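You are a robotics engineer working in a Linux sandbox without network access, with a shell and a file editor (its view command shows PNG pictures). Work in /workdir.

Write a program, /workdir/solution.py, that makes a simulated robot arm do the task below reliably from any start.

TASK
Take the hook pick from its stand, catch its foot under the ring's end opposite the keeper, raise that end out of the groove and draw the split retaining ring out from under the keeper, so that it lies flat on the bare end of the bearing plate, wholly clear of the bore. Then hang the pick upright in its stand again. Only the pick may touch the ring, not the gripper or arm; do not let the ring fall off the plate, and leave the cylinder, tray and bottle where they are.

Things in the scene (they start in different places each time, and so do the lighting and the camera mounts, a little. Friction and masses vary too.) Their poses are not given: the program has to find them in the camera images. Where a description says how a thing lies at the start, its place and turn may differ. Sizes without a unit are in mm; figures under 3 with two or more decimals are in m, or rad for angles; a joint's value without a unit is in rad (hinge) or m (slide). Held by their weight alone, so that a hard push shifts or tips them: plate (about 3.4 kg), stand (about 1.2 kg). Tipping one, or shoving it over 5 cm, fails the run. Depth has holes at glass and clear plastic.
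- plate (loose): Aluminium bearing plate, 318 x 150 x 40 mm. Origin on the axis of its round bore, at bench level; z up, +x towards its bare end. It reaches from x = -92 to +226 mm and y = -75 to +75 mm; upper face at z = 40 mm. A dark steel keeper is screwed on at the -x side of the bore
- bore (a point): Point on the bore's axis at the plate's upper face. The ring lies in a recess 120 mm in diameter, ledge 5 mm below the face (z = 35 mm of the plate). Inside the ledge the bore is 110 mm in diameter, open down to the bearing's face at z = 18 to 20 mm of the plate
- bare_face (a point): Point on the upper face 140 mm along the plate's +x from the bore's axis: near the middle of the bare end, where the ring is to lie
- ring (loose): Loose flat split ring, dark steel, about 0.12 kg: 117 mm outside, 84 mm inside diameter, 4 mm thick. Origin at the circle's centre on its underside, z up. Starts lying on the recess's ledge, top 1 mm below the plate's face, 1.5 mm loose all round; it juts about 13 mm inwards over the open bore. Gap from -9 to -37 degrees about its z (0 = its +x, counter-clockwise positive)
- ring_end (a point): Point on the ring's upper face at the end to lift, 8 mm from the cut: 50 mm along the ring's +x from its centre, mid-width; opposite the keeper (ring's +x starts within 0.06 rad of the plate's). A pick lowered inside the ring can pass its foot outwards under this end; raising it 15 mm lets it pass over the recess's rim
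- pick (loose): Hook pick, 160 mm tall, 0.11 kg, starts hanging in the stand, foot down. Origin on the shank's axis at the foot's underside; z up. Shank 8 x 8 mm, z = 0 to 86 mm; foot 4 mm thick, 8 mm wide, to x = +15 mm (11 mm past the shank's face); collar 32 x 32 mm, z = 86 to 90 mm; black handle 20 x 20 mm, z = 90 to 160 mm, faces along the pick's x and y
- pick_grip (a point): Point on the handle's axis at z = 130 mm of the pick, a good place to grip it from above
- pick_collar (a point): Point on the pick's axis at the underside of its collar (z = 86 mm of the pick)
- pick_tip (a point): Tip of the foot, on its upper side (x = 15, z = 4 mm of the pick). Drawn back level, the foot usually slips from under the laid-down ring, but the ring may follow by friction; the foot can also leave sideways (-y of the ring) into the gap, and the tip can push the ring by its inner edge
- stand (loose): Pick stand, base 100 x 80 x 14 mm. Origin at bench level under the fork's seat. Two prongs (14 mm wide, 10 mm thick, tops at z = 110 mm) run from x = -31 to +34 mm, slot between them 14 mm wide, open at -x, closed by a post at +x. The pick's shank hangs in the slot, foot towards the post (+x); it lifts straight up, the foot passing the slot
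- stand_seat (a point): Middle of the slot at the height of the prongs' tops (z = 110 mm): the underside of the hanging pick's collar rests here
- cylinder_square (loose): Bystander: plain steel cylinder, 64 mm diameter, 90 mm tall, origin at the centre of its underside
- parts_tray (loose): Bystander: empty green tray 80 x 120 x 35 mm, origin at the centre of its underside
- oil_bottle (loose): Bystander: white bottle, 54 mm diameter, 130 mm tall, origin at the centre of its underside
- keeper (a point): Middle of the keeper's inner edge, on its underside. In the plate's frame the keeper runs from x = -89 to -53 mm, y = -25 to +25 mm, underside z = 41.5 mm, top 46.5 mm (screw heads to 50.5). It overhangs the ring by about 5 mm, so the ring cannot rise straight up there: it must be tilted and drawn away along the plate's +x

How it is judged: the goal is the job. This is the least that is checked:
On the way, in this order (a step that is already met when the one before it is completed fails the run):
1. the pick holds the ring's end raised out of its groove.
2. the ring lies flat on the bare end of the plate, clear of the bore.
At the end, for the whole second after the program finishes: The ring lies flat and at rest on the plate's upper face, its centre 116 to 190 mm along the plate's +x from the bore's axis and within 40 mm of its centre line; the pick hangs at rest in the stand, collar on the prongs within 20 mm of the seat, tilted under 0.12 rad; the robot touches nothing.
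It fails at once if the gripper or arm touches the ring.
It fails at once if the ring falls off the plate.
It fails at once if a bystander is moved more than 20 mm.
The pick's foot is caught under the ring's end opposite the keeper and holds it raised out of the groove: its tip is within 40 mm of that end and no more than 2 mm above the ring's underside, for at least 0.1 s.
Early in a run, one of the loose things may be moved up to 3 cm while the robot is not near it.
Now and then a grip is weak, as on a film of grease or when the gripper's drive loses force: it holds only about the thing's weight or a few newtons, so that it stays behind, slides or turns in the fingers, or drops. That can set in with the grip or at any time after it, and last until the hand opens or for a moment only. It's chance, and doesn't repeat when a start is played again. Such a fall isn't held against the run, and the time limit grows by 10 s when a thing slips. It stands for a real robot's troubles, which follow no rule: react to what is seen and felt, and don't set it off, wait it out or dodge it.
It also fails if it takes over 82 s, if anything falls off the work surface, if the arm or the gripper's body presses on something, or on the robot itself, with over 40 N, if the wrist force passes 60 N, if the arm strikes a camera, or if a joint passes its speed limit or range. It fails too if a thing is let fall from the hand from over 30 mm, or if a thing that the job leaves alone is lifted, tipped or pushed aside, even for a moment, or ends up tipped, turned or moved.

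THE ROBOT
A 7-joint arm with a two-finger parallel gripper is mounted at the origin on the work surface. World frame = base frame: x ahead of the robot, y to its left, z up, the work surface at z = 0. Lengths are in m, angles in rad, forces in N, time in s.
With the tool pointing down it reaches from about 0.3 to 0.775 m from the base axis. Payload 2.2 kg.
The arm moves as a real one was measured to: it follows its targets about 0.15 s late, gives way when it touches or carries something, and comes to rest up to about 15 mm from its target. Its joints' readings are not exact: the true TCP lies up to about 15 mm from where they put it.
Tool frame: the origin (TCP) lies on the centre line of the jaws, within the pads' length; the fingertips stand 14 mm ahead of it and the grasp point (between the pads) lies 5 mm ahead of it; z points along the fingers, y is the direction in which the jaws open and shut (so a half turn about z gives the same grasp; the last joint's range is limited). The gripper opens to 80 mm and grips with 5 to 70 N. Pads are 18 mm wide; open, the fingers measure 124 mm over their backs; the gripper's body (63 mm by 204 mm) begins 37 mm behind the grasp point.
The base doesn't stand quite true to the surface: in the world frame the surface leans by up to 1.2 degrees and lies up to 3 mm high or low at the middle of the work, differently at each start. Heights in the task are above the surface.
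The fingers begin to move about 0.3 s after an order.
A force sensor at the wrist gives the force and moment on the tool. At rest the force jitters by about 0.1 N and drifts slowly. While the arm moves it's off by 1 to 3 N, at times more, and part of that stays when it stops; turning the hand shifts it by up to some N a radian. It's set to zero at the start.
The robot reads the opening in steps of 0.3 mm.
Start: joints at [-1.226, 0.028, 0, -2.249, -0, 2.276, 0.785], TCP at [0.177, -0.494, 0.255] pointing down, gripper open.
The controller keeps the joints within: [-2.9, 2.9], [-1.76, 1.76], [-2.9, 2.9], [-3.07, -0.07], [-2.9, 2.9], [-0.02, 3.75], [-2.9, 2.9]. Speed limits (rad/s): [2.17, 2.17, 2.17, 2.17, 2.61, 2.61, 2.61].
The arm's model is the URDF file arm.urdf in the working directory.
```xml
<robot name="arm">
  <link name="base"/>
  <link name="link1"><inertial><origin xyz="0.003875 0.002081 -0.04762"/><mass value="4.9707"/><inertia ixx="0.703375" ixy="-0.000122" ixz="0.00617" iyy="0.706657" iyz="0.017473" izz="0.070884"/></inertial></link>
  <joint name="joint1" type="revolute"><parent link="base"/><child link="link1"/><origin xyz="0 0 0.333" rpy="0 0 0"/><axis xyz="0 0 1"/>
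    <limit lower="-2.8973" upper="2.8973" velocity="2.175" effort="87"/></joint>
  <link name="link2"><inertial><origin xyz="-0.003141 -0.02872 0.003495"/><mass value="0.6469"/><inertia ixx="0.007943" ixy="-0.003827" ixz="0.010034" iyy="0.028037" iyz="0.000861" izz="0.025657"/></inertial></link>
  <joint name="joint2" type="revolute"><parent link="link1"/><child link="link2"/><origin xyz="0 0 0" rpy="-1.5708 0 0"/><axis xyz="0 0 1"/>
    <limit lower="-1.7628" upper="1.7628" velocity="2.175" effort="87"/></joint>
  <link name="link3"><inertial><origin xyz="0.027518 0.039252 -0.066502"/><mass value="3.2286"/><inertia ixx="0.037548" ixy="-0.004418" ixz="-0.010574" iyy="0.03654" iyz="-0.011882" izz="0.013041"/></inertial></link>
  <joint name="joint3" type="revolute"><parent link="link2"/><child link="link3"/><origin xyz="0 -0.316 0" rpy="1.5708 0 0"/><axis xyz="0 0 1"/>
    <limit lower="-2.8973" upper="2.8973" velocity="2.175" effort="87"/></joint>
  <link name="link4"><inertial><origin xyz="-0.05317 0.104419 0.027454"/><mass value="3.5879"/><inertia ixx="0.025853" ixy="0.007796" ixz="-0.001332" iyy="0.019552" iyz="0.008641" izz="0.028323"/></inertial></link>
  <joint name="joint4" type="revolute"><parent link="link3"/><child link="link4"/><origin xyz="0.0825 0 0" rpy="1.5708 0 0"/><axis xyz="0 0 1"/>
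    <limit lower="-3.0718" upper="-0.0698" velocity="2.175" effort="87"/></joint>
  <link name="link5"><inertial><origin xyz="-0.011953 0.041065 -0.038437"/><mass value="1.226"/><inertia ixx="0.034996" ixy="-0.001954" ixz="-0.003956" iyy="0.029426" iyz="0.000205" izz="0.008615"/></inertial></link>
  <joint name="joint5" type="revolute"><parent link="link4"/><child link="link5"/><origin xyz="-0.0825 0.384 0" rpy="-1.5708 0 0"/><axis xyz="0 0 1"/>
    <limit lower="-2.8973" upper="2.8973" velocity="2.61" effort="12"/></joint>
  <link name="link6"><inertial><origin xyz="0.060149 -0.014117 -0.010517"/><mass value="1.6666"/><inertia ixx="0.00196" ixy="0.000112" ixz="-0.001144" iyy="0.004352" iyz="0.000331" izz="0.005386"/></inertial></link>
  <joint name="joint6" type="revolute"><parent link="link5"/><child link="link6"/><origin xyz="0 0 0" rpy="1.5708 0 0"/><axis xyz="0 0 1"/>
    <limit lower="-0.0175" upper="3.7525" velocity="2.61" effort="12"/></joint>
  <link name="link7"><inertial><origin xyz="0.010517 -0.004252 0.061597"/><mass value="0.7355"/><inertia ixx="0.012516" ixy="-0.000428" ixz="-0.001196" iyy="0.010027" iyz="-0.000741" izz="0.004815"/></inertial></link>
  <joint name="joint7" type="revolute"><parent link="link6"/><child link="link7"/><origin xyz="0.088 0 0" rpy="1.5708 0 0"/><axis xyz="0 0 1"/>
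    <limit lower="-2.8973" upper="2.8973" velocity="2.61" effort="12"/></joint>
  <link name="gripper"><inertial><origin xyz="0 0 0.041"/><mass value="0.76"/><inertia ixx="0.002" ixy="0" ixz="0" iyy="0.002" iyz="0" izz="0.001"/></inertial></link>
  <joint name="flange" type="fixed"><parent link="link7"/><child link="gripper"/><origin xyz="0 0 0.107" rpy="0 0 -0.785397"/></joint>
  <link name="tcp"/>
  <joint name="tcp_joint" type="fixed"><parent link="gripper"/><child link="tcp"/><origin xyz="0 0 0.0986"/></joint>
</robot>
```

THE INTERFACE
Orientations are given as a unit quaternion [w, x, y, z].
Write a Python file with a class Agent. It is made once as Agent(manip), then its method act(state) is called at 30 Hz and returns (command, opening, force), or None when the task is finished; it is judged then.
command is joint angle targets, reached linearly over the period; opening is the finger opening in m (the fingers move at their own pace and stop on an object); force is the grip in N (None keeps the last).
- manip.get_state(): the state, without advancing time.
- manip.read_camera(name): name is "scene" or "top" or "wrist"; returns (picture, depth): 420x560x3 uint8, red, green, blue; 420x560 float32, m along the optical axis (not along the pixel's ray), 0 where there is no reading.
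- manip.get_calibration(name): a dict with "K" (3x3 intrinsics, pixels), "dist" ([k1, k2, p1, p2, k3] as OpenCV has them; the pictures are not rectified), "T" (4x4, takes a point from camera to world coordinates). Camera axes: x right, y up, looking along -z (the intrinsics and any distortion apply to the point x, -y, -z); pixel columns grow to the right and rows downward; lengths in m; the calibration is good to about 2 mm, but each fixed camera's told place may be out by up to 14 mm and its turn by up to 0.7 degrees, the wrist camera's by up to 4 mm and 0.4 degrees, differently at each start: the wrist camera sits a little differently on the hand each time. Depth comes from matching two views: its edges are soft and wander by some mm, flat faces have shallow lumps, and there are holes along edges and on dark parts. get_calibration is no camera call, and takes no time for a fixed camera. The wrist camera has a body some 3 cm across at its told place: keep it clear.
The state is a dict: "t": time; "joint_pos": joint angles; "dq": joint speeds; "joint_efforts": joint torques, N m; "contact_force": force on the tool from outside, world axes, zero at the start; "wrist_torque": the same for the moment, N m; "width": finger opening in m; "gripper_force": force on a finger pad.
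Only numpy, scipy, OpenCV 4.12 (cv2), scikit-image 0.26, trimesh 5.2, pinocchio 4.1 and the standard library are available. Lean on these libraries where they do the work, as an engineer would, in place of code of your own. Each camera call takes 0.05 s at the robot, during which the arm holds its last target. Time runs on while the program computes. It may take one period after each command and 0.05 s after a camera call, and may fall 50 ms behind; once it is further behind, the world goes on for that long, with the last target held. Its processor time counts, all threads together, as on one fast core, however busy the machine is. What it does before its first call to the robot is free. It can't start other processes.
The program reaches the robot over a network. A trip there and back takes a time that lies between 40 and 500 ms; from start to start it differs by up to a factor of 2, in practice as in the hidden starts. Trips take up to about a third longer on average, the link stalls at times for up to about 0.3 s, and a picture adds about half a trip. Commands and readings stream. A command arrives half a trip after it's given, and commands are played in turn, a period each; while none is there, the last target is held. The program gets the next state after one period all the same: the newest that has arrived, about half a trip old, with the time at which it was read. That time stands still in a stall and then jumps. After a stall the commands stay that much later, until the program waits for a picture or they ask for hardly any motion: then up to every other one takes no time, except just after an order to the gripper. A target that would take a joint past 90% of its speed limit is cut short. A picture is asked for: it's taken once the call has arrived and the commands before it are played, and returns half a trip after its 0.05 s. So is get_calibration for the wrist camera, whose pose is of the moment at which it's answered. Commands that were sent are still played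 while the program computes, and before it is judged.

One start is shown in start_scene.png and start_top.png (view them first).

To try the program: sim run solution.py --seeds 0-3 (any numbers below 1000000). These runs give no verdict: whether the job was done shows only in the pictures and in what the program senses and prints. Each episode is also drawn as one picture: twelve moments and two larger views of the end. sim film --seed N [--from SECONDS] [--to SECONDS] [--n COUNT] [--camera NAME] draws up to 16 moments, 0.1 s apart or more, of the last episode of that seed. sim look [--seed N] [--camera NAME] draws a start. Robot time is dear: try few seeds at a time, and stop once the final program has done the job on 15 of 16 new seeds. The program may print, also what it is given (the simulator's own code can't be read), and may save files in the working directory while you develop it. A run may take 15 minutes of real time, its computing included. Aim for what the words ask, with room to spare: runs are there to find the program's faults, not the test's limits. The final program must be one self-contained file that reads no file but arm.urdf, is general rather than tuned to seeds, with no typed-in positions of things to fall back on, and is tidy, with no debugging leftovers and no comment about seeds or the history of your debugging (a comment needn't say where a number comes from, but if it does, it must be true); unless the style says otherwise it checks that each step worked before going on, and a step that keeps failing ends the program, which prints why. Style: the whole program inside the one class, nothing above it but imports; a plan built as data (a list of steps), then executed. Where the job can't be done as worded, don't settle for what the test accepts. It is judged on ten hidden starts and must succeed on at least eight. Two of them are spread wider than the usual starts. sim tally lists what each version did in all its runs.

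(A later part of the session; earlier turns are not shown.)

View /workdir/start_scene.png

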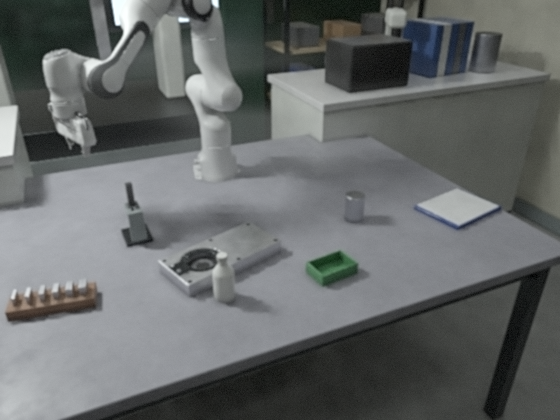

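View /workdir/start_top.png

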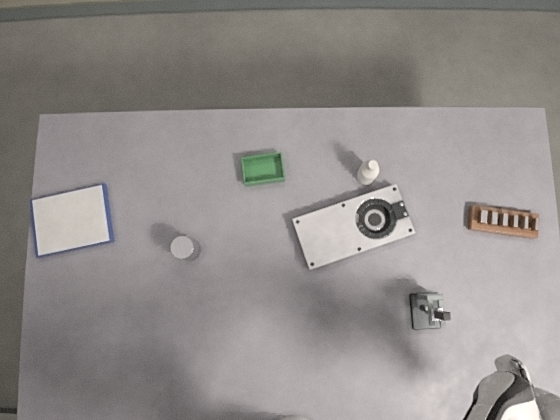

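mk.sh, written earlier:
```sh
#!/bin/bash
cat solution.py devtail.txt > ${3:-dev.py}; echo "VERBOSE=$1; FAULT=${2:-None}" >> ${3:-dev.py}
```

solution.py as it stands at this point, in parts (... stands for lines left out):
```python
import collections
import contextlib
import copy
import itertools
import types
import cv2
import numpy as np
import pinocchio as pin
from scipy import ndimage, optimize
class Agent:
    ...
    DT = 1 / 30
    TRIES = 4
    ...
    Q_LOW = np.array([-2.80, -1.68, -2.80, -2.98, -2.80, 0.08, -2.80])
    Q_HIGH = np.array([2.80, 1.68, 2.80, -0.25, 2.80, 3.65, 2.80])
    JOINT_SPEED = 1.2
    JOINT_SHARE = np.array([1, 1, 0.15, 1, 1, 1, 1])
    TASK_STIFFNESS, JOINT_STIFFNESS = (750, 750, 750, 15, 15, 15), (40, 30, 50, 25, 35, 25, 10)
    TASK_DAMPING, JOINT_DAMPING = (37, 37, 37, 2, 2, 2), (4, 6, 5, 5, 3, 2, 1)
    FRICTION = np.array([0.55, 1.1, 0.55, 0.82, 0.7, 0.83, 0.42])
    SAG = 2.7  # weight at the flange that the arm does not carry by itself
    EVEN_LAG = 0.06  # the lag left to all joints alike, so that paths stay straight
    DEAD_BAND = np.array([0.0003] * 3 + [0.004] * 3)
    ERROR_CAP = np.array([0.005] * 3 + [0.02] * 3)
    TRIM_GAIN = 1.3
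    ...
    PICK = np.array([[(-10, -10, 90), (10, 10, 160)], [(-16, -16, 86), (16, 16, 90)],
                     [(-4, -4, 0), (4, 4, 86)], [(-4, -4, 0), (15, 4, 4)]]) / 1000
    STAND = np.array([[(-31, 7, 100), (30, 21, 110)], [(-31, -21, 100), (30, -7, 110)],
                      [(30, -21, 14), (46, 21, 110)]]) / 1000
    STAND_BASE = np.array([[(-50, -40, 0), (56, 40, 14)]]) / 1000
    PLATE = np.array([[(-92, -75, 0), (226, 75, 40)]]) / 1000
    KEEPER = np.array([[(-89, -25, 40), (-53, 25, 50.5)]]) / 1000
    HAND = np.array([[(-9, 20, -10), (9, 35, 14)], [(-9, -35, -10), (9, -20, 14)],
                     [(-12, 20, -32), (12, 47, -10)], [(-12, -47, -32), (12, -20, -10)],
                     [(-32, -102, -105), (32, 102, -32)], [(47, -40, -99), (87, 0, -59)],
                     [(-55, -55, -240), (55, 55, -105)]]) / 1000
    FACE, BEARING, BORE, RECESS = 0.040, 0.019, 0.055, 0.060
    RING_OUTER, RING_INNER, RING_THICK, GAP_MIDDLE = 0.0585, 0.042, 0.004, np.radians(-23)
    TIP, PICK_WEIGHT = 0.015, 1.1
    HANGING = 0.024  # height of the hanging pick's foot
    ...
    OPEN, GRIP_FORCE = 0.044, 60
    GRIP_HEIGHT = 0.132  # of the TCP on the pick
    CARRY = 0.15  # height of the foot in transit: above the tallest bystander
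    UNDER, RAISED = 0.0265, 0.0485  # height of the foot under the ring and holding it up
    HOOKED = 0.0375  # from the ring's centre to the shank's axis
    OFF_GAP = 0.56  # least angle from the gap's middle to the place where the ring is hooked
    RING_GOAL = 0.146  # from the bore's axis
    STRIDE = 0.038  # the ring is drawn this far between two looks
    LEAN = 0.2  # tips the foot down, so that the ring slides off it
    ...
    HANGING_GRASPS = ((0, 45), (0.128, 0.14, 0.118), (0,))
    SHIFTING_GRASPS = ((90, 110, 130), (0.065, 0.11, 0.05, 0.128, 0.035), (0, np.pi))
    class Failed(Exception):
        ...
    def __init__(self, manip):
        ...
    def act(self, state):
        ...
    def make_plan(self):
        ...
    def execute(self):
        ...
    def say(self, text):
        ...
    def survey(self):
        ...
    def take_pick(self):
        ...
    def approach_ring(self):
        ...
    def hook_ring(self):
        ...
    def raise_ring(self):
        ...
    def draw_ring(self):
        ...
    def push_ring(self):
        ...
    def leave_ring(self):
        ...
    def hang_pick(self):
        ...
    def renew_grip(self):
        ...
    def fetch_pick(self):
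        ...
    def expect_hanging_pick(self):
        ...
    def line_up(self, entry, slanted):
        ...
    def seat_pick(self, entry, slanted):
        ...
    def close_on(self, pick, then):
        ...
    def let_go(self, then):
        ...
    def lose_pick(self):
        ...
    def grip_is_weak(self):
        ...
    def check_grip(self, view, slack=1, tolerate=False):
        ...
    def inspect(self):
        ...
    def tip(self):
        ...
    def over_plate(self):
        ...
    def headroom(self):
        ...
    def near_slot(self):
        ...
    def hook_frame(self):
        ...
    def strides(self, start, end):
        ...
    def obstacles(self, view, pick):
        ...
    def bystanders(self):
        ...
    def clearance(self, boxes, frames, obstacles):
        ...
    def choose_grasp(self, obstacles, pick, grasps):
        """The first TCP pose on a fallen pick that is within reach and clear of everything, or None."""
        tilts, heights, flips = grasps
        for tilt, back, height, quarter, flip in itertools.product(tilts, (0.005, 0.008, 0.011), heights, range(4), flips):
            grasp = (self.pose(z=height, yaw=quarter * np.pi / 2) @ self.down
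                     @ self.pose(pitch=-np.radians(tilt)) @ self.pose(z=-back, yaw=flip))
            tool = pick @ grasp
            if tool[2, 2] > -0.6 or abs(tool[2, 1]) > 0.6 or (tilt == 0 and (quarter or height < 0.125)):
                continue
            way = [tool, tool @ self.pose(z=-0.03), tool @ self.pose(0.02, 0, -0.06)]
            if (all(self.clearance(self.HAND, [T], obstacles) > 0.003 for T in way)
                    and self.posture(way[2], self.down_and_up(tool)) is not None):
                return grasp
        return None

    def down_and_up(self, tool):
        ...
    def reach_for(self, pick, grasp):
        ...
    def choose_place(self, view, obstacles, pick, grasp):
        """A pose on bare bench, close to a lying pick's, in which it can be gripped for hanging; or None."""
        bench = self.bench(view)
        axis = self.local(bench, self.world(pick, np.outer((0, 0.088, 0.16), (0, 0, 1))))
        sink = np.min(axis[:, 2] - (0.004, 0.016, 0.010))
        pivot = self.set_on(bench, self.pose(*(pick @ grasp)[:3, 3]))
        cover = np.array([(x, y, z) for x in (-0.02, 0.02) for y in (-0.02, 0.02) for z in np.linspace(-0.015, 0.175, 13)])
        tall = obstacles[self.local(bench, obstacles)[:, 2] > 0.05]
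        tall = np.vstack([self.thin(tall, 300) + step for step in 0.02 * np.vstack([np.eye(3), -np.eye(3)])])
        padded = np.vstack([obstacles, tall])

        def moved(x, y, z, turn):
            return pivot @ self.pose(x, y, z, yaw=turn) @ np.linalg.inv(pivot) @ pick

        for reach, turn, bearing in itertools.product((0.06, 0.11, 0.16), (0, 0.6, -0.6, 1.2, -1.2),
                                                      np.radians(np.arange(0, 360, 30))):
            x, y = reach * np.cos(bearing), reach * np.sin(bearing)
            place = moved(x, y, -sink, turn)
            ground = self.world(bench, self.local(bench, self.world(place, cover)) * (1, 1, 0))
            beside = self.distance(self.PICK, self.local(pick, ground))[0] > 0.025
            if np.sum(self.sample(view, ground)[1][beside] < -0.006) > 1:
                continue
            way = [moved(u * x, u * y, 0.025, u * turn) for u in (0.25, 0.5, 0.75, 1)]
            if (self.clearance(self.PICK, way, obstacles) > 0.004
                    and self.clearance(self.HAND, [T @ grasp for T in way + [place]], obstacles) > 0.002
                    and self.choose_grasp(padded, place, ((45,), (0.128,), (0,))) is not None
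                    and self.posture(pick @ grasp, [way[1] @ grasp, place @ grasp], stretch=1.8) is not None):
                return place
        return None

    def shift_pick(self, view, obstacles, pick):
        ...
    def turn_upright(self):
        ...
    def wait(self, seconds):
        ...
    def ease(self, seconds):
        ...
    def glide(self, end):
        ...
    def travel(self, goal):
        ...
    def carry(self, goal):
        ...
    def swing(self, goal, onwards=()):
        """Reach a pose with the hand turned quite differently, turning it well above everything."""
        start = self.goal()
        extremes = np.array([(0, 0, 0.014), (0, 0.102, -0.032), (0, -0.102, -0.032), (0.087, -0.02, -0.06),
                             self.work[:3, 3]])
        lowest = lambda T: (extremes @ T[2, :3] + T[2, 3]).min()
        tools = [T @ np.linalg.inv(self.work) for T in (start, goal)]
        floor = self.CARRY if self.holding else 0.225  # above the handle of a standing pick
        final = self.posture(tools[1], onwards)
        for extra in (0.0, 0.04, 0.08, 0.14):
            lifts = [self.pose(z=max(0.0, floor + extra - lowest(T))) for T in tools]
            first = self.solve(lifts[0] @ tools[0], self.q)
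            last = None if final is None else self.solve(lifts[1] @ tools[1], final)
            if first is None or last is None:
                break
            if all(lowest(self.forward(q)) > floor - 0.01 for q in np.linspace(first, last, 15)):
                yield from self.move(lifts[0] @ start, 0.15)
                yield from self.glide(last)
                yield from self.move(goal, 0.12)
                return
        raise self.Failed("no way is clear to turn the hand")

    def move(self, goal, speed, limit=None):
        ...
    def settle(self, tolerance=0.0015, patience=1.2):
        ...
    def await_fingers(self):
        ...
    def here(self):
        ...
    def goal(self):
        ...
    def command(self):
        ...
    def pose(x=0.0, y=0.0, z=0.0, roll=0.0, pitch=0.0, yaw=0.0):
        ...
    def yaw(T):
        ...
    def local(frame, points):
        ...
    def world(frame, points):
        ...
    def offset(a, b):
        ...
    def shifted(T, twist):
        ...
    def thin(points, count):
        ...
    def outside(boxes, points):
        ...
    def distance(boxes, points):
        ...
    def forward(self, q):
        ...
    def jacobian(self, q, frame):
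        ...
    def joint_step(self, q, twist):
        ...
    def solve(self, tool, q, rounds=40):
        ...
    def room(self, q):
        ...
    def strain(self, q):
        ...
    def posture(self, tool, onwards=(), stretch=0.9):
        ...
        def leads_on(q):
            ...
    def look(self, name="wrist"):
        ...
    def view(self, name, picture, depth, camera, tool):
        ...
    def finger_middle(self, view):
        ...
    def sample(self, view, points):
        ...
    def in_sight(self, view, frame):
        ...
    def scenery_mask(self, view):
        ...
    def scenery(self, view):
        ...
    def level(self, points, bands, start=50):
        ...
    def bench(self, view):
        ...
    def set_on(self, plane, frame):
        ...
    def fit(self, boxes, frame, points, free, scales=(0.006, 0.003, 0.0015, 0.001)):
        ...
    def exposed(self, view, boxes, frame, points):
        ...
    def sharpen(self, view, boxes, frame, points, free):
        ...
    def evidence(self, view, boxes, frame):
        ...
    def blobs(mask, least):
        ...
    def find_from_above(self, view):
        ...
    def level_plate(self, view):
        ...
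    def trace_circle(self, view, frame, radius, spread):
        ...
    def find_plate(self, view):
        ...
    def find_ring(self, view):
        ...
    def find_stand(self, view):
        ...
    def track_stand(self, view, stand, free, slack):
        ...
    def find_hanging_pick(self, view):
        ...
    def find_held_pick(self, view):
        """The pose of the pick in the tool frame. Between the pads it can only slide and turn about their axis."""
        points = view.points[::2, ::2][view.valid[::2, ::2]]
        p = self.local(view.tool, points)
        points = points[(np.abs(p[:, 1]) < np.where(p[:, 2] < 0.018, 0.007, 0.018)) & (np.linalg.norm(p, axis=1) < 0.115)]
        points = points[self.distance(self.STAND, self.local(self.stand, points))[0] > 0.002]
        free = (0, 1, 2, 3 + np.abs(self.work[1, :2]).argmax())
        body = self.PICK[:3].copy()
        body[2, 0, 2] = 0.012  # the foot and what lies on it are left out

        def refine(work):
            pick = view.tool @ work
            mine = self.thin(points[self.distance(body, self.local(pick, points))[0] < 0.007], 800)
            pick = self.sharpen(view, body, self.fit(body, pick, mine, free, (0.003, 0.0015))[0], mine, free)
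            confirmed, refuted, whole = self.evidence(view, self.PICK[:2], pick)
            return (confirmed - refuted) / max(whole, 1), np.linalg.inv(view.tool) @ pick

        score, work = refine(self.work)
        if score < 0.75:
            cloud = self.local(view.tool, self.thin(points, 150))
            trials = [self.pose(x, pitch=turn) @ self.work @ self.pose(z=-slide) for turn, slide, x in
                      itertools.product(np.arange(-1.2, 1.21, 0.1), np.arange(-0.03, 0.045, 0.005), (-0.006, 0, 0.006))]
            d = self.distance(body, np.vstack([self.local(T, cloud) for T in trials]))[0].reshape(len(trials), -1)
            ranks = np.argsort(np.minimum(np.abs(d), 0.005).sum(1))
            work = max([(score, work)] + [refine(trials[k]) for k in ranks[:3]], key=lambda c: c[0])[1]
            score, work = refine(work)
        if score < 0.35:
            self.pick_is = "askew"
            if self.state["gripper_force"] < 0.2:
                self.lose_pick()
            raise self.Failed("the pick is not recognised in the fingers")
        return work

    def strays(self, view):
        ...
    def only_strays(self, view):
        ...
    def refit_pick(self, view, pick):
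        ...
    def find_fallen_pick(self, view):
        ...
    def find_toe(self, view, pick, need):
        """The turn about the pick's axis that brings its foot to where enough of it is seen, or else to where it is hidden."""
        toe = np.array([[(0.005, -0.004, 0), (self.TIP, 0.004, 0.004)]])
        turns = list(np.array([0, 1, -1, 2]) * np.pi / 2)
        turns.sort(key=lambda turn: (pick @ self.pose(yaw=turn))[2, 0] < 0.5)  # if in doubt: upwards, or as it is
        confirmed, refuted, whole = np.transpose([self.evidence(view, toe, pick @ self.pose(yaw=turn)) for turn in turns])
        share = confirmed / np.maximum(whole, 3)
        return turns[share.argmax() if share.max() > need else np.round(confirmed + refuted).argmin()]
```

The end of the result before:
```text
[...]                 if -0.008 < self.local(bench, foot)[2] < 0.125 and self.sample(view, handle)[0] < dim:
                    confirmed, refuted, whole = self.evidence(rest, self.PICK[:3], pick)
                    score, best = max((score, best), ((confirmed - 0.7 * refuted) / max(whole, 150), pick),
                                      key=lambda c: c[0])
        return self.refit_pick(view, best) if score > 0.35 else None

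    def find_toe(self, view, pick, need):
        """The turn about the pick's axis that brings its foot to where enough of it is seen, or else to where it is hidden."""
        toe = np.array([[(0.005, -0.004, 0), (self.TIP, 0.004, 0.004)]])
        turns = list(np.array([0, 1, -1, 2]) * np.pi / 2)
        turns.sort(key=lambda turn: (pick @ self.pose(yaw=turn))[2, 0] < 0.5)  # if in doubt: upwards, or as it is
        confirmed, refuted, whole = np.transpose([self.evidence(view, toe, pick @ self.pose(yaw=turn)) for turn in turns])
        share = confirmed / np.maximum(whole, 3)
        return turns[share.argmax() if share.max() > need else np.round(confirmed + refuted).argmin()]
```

```bash
cd /workdir && python3 - <<'E'
s=open('solution.py').read()
def rep(a,b):
    global s
    assert s.count(a)==1,a
    s=s.replace(a,b)
rep("""        for tilt, back, height, quarter, flip in itertools.product(tilts, (0.005, 0.008, 0.011), heights, range(4), flips):
""","""        backs = (0.005, 0.008, 0.011)
        for tilt, back, height, quarter, flip in itertools.product(tilts, backs, heights, range(4), flips):
""")
rep("""        cover = np.array([(x, y, z) for x in (-0.02, 0.02) for y in (-0.02, 0.02) for z in np.linspace(-0.015, 0.175, 13)])
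""","""        cover = np.array(list(itertools.product((-0.02, 0.02), (-0.02, 0.02), np.linspace(-0.015, 0.175, 13))))
""")
rep("""        points = points[(np.abs(p[:, 1]) < np.where(p[:, 2] < 0.018, 0.007, 0.018)) & (np.linalg.norm(p, axis=1) < 0.115)]
""","""        between = np.abs(p[:, 1]) < np.where(p[:, 2] < 0.018, 0.007, 0.018)
        points = points[between & (np.linalg.norm(p, axis=1) < 0.115)]
""")
rep('''"""The turn about the pick's axis that brings its foot to where enough of it is seen, or else to where it is hidden."""''',
'''"""The turn about the pick's axis that puts its foot where enough of it is seen, or else where it is hidden."""''')
rep("""        confirmed, refuted, whole = np.transpose([self.evidence(view, toe, pick @ self.pose(yaw=turn)) for turn in turns])
""","""        found = [self.evidence(view, toe, pick @ self.pose(yaw=turn)) for turn in turns]
        confirmed, refuted, whole = np.transpose(found)
""")
rep("""        lowest = lambda T: (extremes @ T[2, :3] + T[2, 3]).min()
        tools =""","""
        def lowest(tool):
            return self.world(tool, extremes)[:, 2].min()

        tools =""")
open('solution.py','w').write(s)
import ast,re
t=ast.parse(s)
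c=[n for n in t.body if isinstance(n,ast.ClassDef)][0]
names=[n.name for n in c.body if isinstance(n,ast.FunctionDef)]
for n in c.body:
    if isinstance(n,ast.Assign):
        names+=[x.id for x in ast.walk(n.targets[0]) if isinstance(x,ast.Name)]
print([n for n in names if len(re.findall(r'self\.'+n+r'\b',s))==0])
E
awk 'length>120{print NR": "$0}' solution.py; python3 -m pyflakes solution.py 2>&1 | head; cat devtail.txt | head -80; sim run solution.py --seeds 100-103
```

```text
['__init__', 'act']


import pickle as _pk, os as _os, traceback as _tb, time as _time
_Base = Agent
def _s(T): return ' '.join(f'{v:.1f}' for v in np.r_[T[:3,3]*1000,np.degrees(pin.rpy.matrixToRpy(T[:3,:3]))])
class Agent(_Base):
    def __init__(s, m):
        s.n=0; s.k=0; s.tag=f"{int(_time.time())%100000}_{_os.getpid()}"; s.step=None; s.t0=0; s.fired=None; s.weak=False
        super().__init__(m)
    def say(s,text):
        if ' ' not in text: s.step=text; s.t0=s.state['t']
        super().say(text)
    def view(s, name, picture, depth, camera, tool):
        if name=='top' or not np.allclose(tool,np.eye(4)):
            d=dict(name=name,im=picture,dep=depth,cal=s.calibration[name],cam=camera,tool=tool,st=s.state,step=s.step,
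              **{k:getattr(s,k) for k in 'work holding plate stand ring ring_is pick_is plate_seen foot_turn q clutter'.split()})
            _pk.dump(d,open(f'data/r_{s.tag}_s{s.k:02d}.pkl','wb')); s.k+=1
        return super().view(name,picture,depth,camera,tool)
    def inspect(s):
        super().inspect()
        if VERBOSE: print(f'        [{s.k-1}] {s.ring_is} ring',_s(s.ring),'| foot',_s(np.linalg.inv(s.plate)@s.here()),'| work',_s(s.work))
    def find_hanging_pick(s,v):
        p=super().find_hanging_pick(v)
        if VERBOSE or s.step=='hang_pick': print(f'        [{s.k-1}] stand',_s(s.stand),'| pick',None if p is None else _s(np.linalg.inv(s.stand)@p),'| ring',_s(s.ring))
        return p
    def act(s, st):
        if not s.n: print('tag',s.tag); s.fh=open(f'data/r_{s.tag}.log','wb')
        s.n+=1
        try: r=super().act(st)
        except Exception: _tb.print_exc(file=__import__('sys').stdout); r=None
        if r is not None and FAULT:
            step,delay,kind,dur=FAULT
            if s.fired is None and s.step==step and st['t']-s.t0>delay: s.fired=st['t']; s.weak=True; print('   FAULT',FAULT,st['t'])
            if s.weak and (st['t']>s.fired+dur or r[1]>0.025): s.weak=False
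            if s.weak: r=(r[0],r[1],5) if kind=='soft' else (r[0],kind,5)
        _pk.dump((st,s.q,None if r is None else r[0],s.work,s.lag,s.opening),s.fh); s.fh.flush()
        return r
seed 100: ran (37.07 s, 0.53 s of it while the program computed)
  peaks (forces smoothed over 0.04 s; joint_speed as a share of its limit): {'wrist_N': 2.26, 'joint_speed': 0.49}
  printed:
      0.0 s  survey
      0.2 s  take_pick
      8.6 s  approach_ring
     13.2 s  hook_ring
     16.0 s  raise_ring
     17.3 s  draw_ring
     23.4 s  leave_ring
     26.2 s  hang_pick
     35.6 s  done
seed 101: ran (40.42 s, 0.47 s of it while the program computed)
  peaks (forces smoothed over 0.04 s; joint_speed as a share of its limit): {'wrist_N': 2.37, 'joint_speed': 0.6}
  printed:
      0.0 s  survey
      0.2 s  take_pick
     10.3 s  approach_ring
     15.9 s  hook_ring
     18.9 s  raise_ring
     20.2 s  draw_ring
     26.1 s  leave_ring
     29.5 s  hang_pick
     39.0 s  done
seed 102: ran (41.98 s, 0.47 s of it while the program computed)
  peaks (forces smoothed over 0.04 s; joint_speed as a share of its limit): {'wrist_N': 10.02, 'joint_speed': 0.6}
  printed:
      0.0 s  survey
      0.3 s  take_pick
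      9.9 s  approach_ring
     15.4 s  hook_ring
     18.0 s  raise_ring
     20.5 s  draw_ring
     26.9 s  leave_ring
     30.2 s  hang_pick
     40.5 s  done
seed 103: ran (38.59 s, 0.46 s of it while the program computed)
  peaks (forces smoothed over 0.04 s; joint_speed as a share of its limit): {'wrist_N': 5.86, 'joint_speed': 0.61}
  printed:
      0.0 s  survey
      0.2 s  take_pick
     10.0 s  approach_ring
     15.2 s  hook_ring
     17.5 s  raise_ring
     19.3 s  draw_ring
     24.9 s  leave_ring
     27.7 s  hang_pick
     37.2 s  done
seed 100 drawn, picture: /workdir/pics/film_42_100.png
seed 101 drawn, picture: /workdir/pics/film_42_101.png
seed 102 drawn, picture: /workdir/pics/film_42_102.png
seed 103 drawn, picture: /workdir/pics/film_42_103.png
4 run
```

View /workdir/pics/film_42_102.png

```bash
cd /workdir && sim tally | tail -3; sim film --seed 102 --from 17.5 --to 22 --n 12 --camera wrist
```

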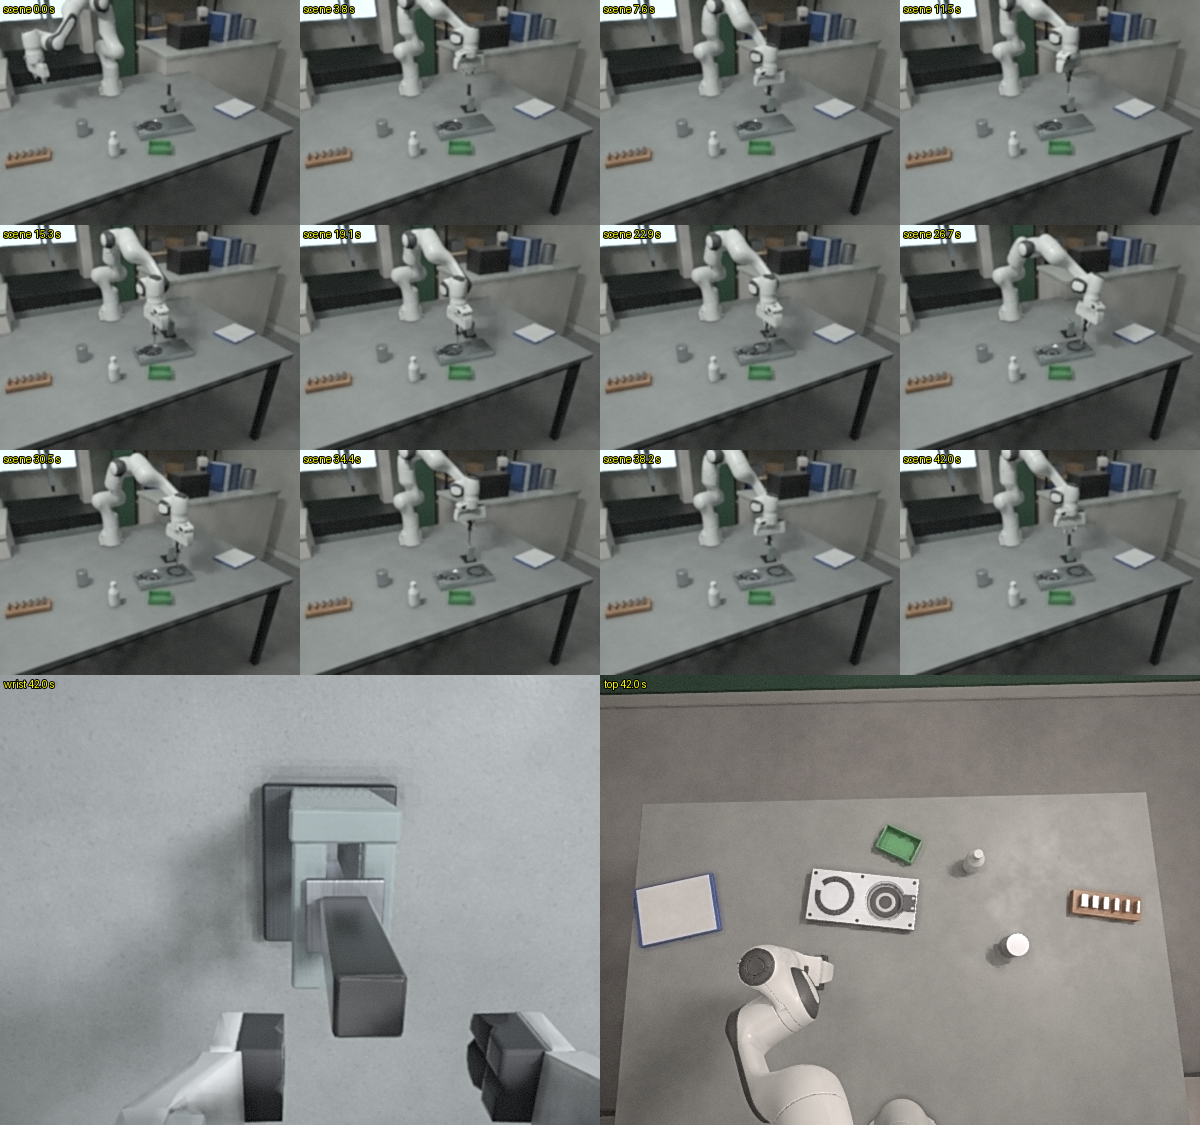

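```text
version 23, d1.py: 1 runs, on seeds 23; peak wrist force 7 N, highest fall 94 mm, largest shift of a thing to be left alone 0 mm
version 24, d2.py: 1 runs, on seeds 16; peak wrist force 3 N, highest fall 111 mm, largest shift of a thing to be left alone 0 mm
version 25, solution.py as it stands: 4 runs, on seeds 100-103; peak wrist force 10 N, highest fall 0 mm, largest shift of a thing to be left alone 0 mm
picture: /workdir/pics/part_0_102.png
```

View /workdir/pics/part_0_102.png

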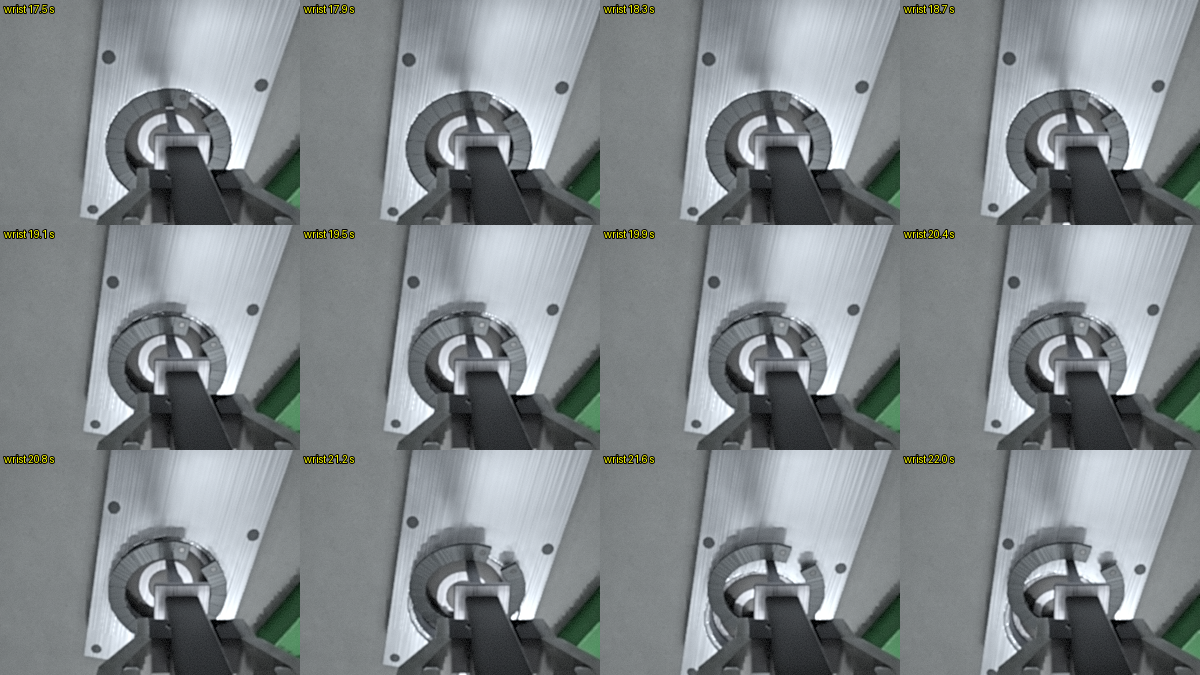

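```bash
cd /workdir && ./mk.sh 1 "None" d1.py; ./mk.sh 0 "('hang_pick',1.6,0.024,0.4)" d2.py; (sim run d1.py --seeds 102 > o1.txt 2>&1 &  sim run d2.py --seeds 25 > o2.txt 2>&1; wait); cat o1.txt o2.txt
```

```text
seed 102: ran (42.04 s, 0.38 s of it while the program computed)
  peaks (forces smoothed over 0.04 s; joint_speed as a share of its limit): {'wrist_N': 6.91, 'joint_speed': 0.6}
  printed:
    tag 21737_495
      0.0 s  survey
      0.3 s  take_pick
            [1] stand 443.4 248.6 4.1 0.5 -1.4 -6.6 | pick -0.1 -1.2 23.8 0.0 -0.0 1.7 | ring 0.0 0.0 35.0 0.0 -0.0 0.0
            [2] stand 441.8 249.9 3.9 0.6 -1.3 -6.3 | pick 0.3 -1.1 23.5 -0.0 -0.0 1.2 | ring 0.0 0.0 35.0 0.0 -0.0 0.0
     10.1 s  approach_ring
            [4] seated ring 0.0 0.0 35.1 0.1 -0.0 2.0 | foot 15.6 -2.3 94.4 1.4 -0.1 9.2 | work -2.1 0.5 130.8 180.0 -0.4 0.0
            [5] seated ring -0.0 0.0 35.0 0.0 0.1 1.0 | foot 14.7 3.0 52.7 0.1 -0.1 11.3 | work -2.0 0.4 130.8 180.0 -0.3 0.0
     15.4 s  hook_ring
            [6] hooked ring -0.0 -0.0 35.0 -0.0 0.1 2.0 | foot 36.7 6.2 27.2 -0.0 0.2 10.4 | work -2.5 0.7 130.7 180.0 -0.5 0.0
     18.3 s  raise_ring
            [7] hooked ring 3.2 2.0 44.7 0.9 -9.5 0.8 | foot 36.1 7.1 47.4 -0.2 0.1 11.0 | work -2.5 0.7 130.7 180.0 -0.5 0.0
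     19.8 s  draw_ring
            [8] hooked ring 40.1 2.3 43.0 1.3 -12.2 -3.2 | foot 74.3 5.5 47.7 -0.1 -0.1 11.4 | work -2.5 0.8 130.6 180.0 -0.4 0.0
            [9] hooked ring 75.2 1.5 45.2 1.2 -9.1 -5.1 | foot 110.1 3.4 47.8 -0.2 -0.2 11.4 | work -2.5 0.8 130.6 180.0 -0.4 0.0
            [10] hooked ring 111.1 -0.3 46.5 0.7 -7.2 -5.0 | foot 146.4 1.5 47.7 -0.3 0.1 11.4 | work -2.7 0.9 130.6 180.0 -0.5 0.0
            [11] hooked ring 152.7 -2.1 44.7 0.5 -4.8 -6.0 | foot 184.2 -1.3 46.1 -0.1 11.2 11.3 | work -2.7 0.9 130.7 180.0 -0.5 0.0
     26.3 s  leave_ring
            [12] hooked ring 153.1 -1.9 44.7 0.5 -4.7 -6.0 | foot 184.3 -1.2 46.0 -0.1 11.1 11.3 | work -2.5 0.9 130.7 180.0 -0.4 0.0
            [13] placed ring 152.7 -1.6 39.9 0.1 -0.1 -7.0 | foot 159.8 -6.9 44.8 -0.2 11.4 11.2 | work -2.5 0.9 130.8 180.0 -0.4 0.0
            [14] placed ring 152.1 -1.9 39.8 0.1 0.0 -7.0 | foot 153.8 -1.2 76.5 -0.1 -0.2 11.7 | work -2.6 0.9 130.7 180.0 -0.5 0.0
     29.8 s  hang_pick
            [18] stand 442.1 249.9 4.0 0.6 -1.3 -6.5 | pick 2.9 -0.9 23.4 0.0 0.0 0.7 | ring 152.1 -1.9 39.8 0.1 0.0 -7.0
     40.6 s  done
seed 102 drawn, picture: /workdir/pics/film_43_102.png
1 run
seed 25: ran (39.35 s, 1.77 s of it while the program computed)
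  peaks (forces smoothed over 0.04 s; joint_speed as a share of its limit): {'wrist_N': 2.42, 'joint_speed': 0.56}
  printed:
    tag 21737_496
      0.0 s  survey
      0.2 s  take_pick
     10.3 s  approach_ring
     15.8 s  hook_ring
     18.3 s  raise_ring
     19.7 s  draw_ring
     25.9 s  leave_ring
     29.0 s  hang_pick
       FAULT ('hang_pick', 1.6, 0.024, 0.4) 30.6583
     31.8 s  hang_pick failed: the pick has left the fingers
     31.8 s  fetch_pick
     34.0 s  fetch_pick failed: there is no room to grip the fallen pick
     34.0 s  fetch_pick
     35.5 s  fetch_pick failed: there is no room to grip the fallen pick
     35.5 s  fetch_pick
     36.7 s  fetch_pick failed: there is no room to grip the fallen pick
     36.7 s  fetch_pick
     37.6 s  fetch_pick failed: there is no room to grip the fallen pick
     37.6 s  giving up: this step keeps failing
seed 25 drawn, picture: /workdir/pics/film_44_25.png
1 run
```

View /workdir/pics/film_44_25.png

```bash
cd /workdir && python3 - <<'E'
import pickle,numpy as np
f=open('data/r_21737_495.log','rb');L=[]
try:
    while 1:L.append(pickle.load(f))
except EOFError:pass
for l in L:
    F=np.array(l[0]['contact_force'])
    if np.linalg.norm(F)>4: print(round(l[0]['t'],2),F.round(1),round(l[0]['width'],4))
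E
cat t9.py; cat t3.py; ls data | grep 21737_496
```

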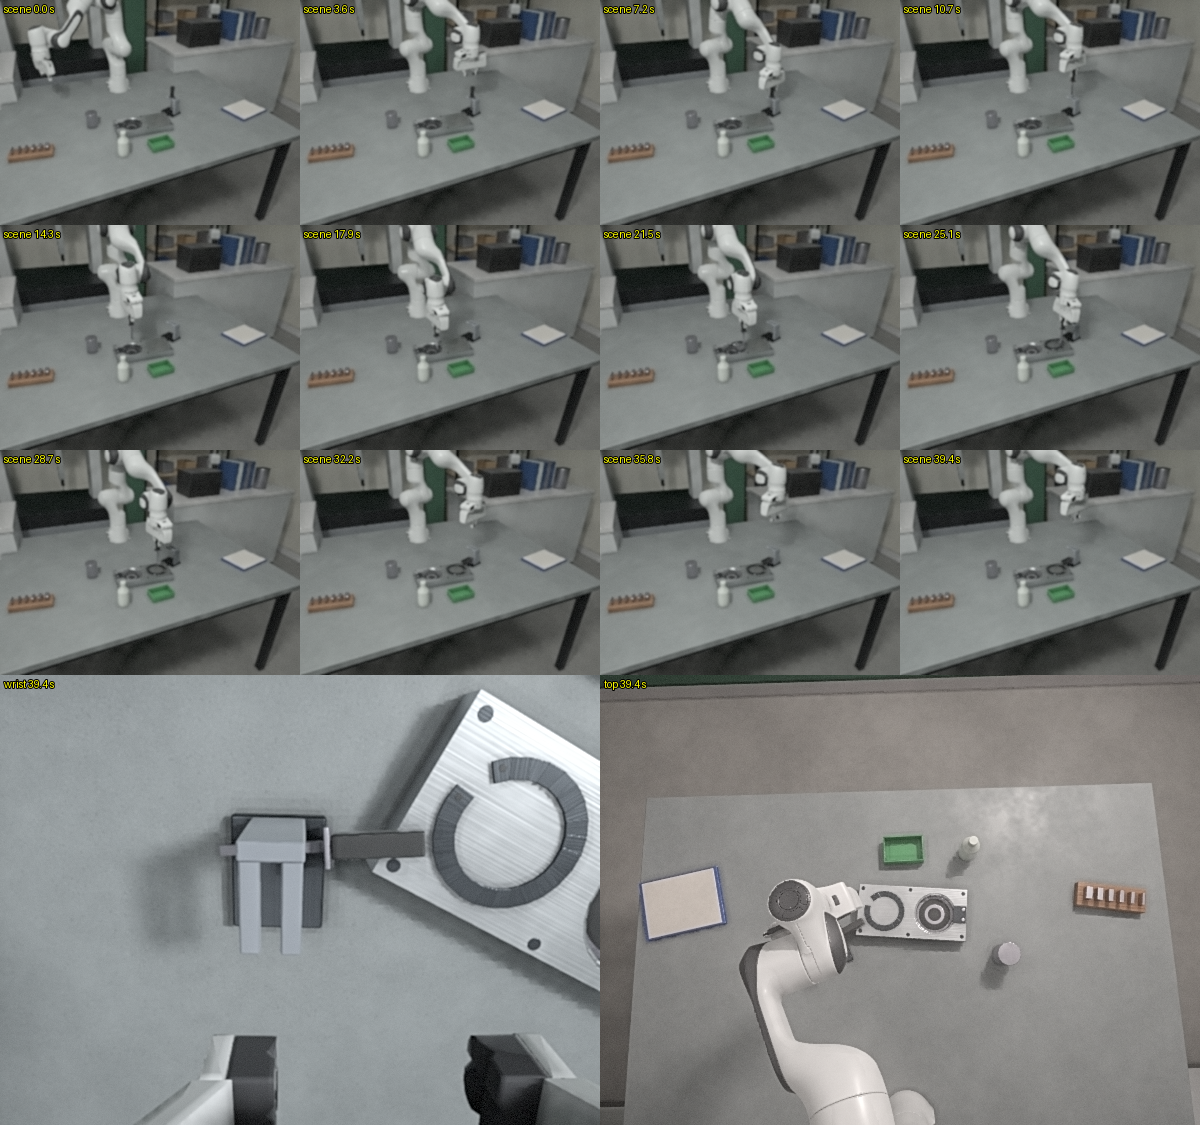

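```text
from t3 import *
for fn in sorted(glob.glob('data/r_*_s*.pkl')):
    s=pickle.load(open(fn,'rb'))
    if s.get('step')=='fetch_pick' and not s['holding'] and s['tool'][2,3]>.3:
        v=load(s);P=a.find_fallen_pick(v);t=time.time()
        if P is None: print(fn,None);continue
        o=a.obstacles(v,P);g=a.choose_grasp(o,P,a.HANGING_GRASPS);sh=None
        if g is None:
            g=a.choose_grasp(o,P,a.SHIFTING_GRASPS);sh=g is not None and S(a.choose_place(v,o,P,g))
        print(fn,S(P),'|',S(g),sh,round(time.time()-t,2))
from show import *
import time
from solution import Agent
def S(T): return None if T is None else ' '.join(f'{v:.1f}' for v in np.r_[T[:3,3]*1000,np.degrees(pin.rpy.matrixToRpy(T[:3,:3]))])
a=Agent(None)
def load(s):
    a.calibration[s['name']]=s['cal'];a.state=s['st']
    for k in 'work holding plate stand ring ring_is pick_is plate_seen foot_turn q clutter'.split():
        if k in s:setattr(a,k,s[k])
    return a.view(s['name'],s['im'],s['dep'],s['cam'],s.get('tool',fk(s['st']['joint_pos'])))
def proj(v,P):
    p=a.local(v.camera,P)*[1,-1,-1];return cv2.projectPoints(p,np.zeros(3),np.zeros(3),v.K,v.dist)[0][:,0].clip(-2000,2000)
def draw(im,v,boxes,T,col):
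    for lo,hi in boxes:
        C=np.array([[x,y,z] for x in(lo[0],hi[0]) for y in(lo[1],hi[1]) for z in(lo[2],hi[2])]);u=proj(v,C@T[:3,:3].T+T[:3,3])
        for i in range(8):
            for b in(1,2,4):
                if not i&b: cv2.line(im,tuple((u[i]*16).astype(int)),tuple((u[i|b]*16).astype(int)),col,1,cv2.LINE_AA,4)
if __name__=='__main__':
  for tag in('16024_3930','16023_3931'):
    for i,s in enumerate(shots(tag)):
        v=load(s);t=time.time();o=[]
        if i==0: o=[S(x) for x in a.find_from_above(v)[:2]]
        elif s['holding']:
            w=a.find_held_pick(v);o.append(S(w));o.append(np.round(a.evidence(v,a.PICK[:2],v.tool@w)))
            a.work=a.pose(pitch=.5)@w@a.pose(z=.01);o.append(S(a.find_held_pick(v)));a.work=w
            if 4<=i<=13:
                a.plate_seen=i>4
                a.plate=a.find_plate(v) if i<6 else a.level_plate(v);o.append(S(a.plate));o.append('ring '+S(a.find_ring(v)))
        else: a.stand=a.find_stand(v);o=[S(a.stand),S(a.find_hanging_pick(v))]
        print(i,*o,round(time.time()-t,2),sep=' | ')
r_21737_496.log
r_21737_496_s00.pkl
r_21737_496_s01.pkl
r_21737_496_s02.pkl
r_21737_496_s03.pkl
r_21737_496_s04.pkl
r_21737_496_s05.pkl
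r_21737_496_s06.pkl
r_21737_496_s07.pkl
r_21737_496_s08.pkl
r_21737_496_s09.pkl
r_21737_496_s10.pkl
r_21737_496_s11.pkl
r_21737_496_s12.pkl
r_21737_496_s13.pkl
r_21737_496_s14.pkl
r_21737_496_s15.pkl
r_21737_496_s16.pkl
r_21737_496_s17.pkl
r_21737_496_s18.pkl
```

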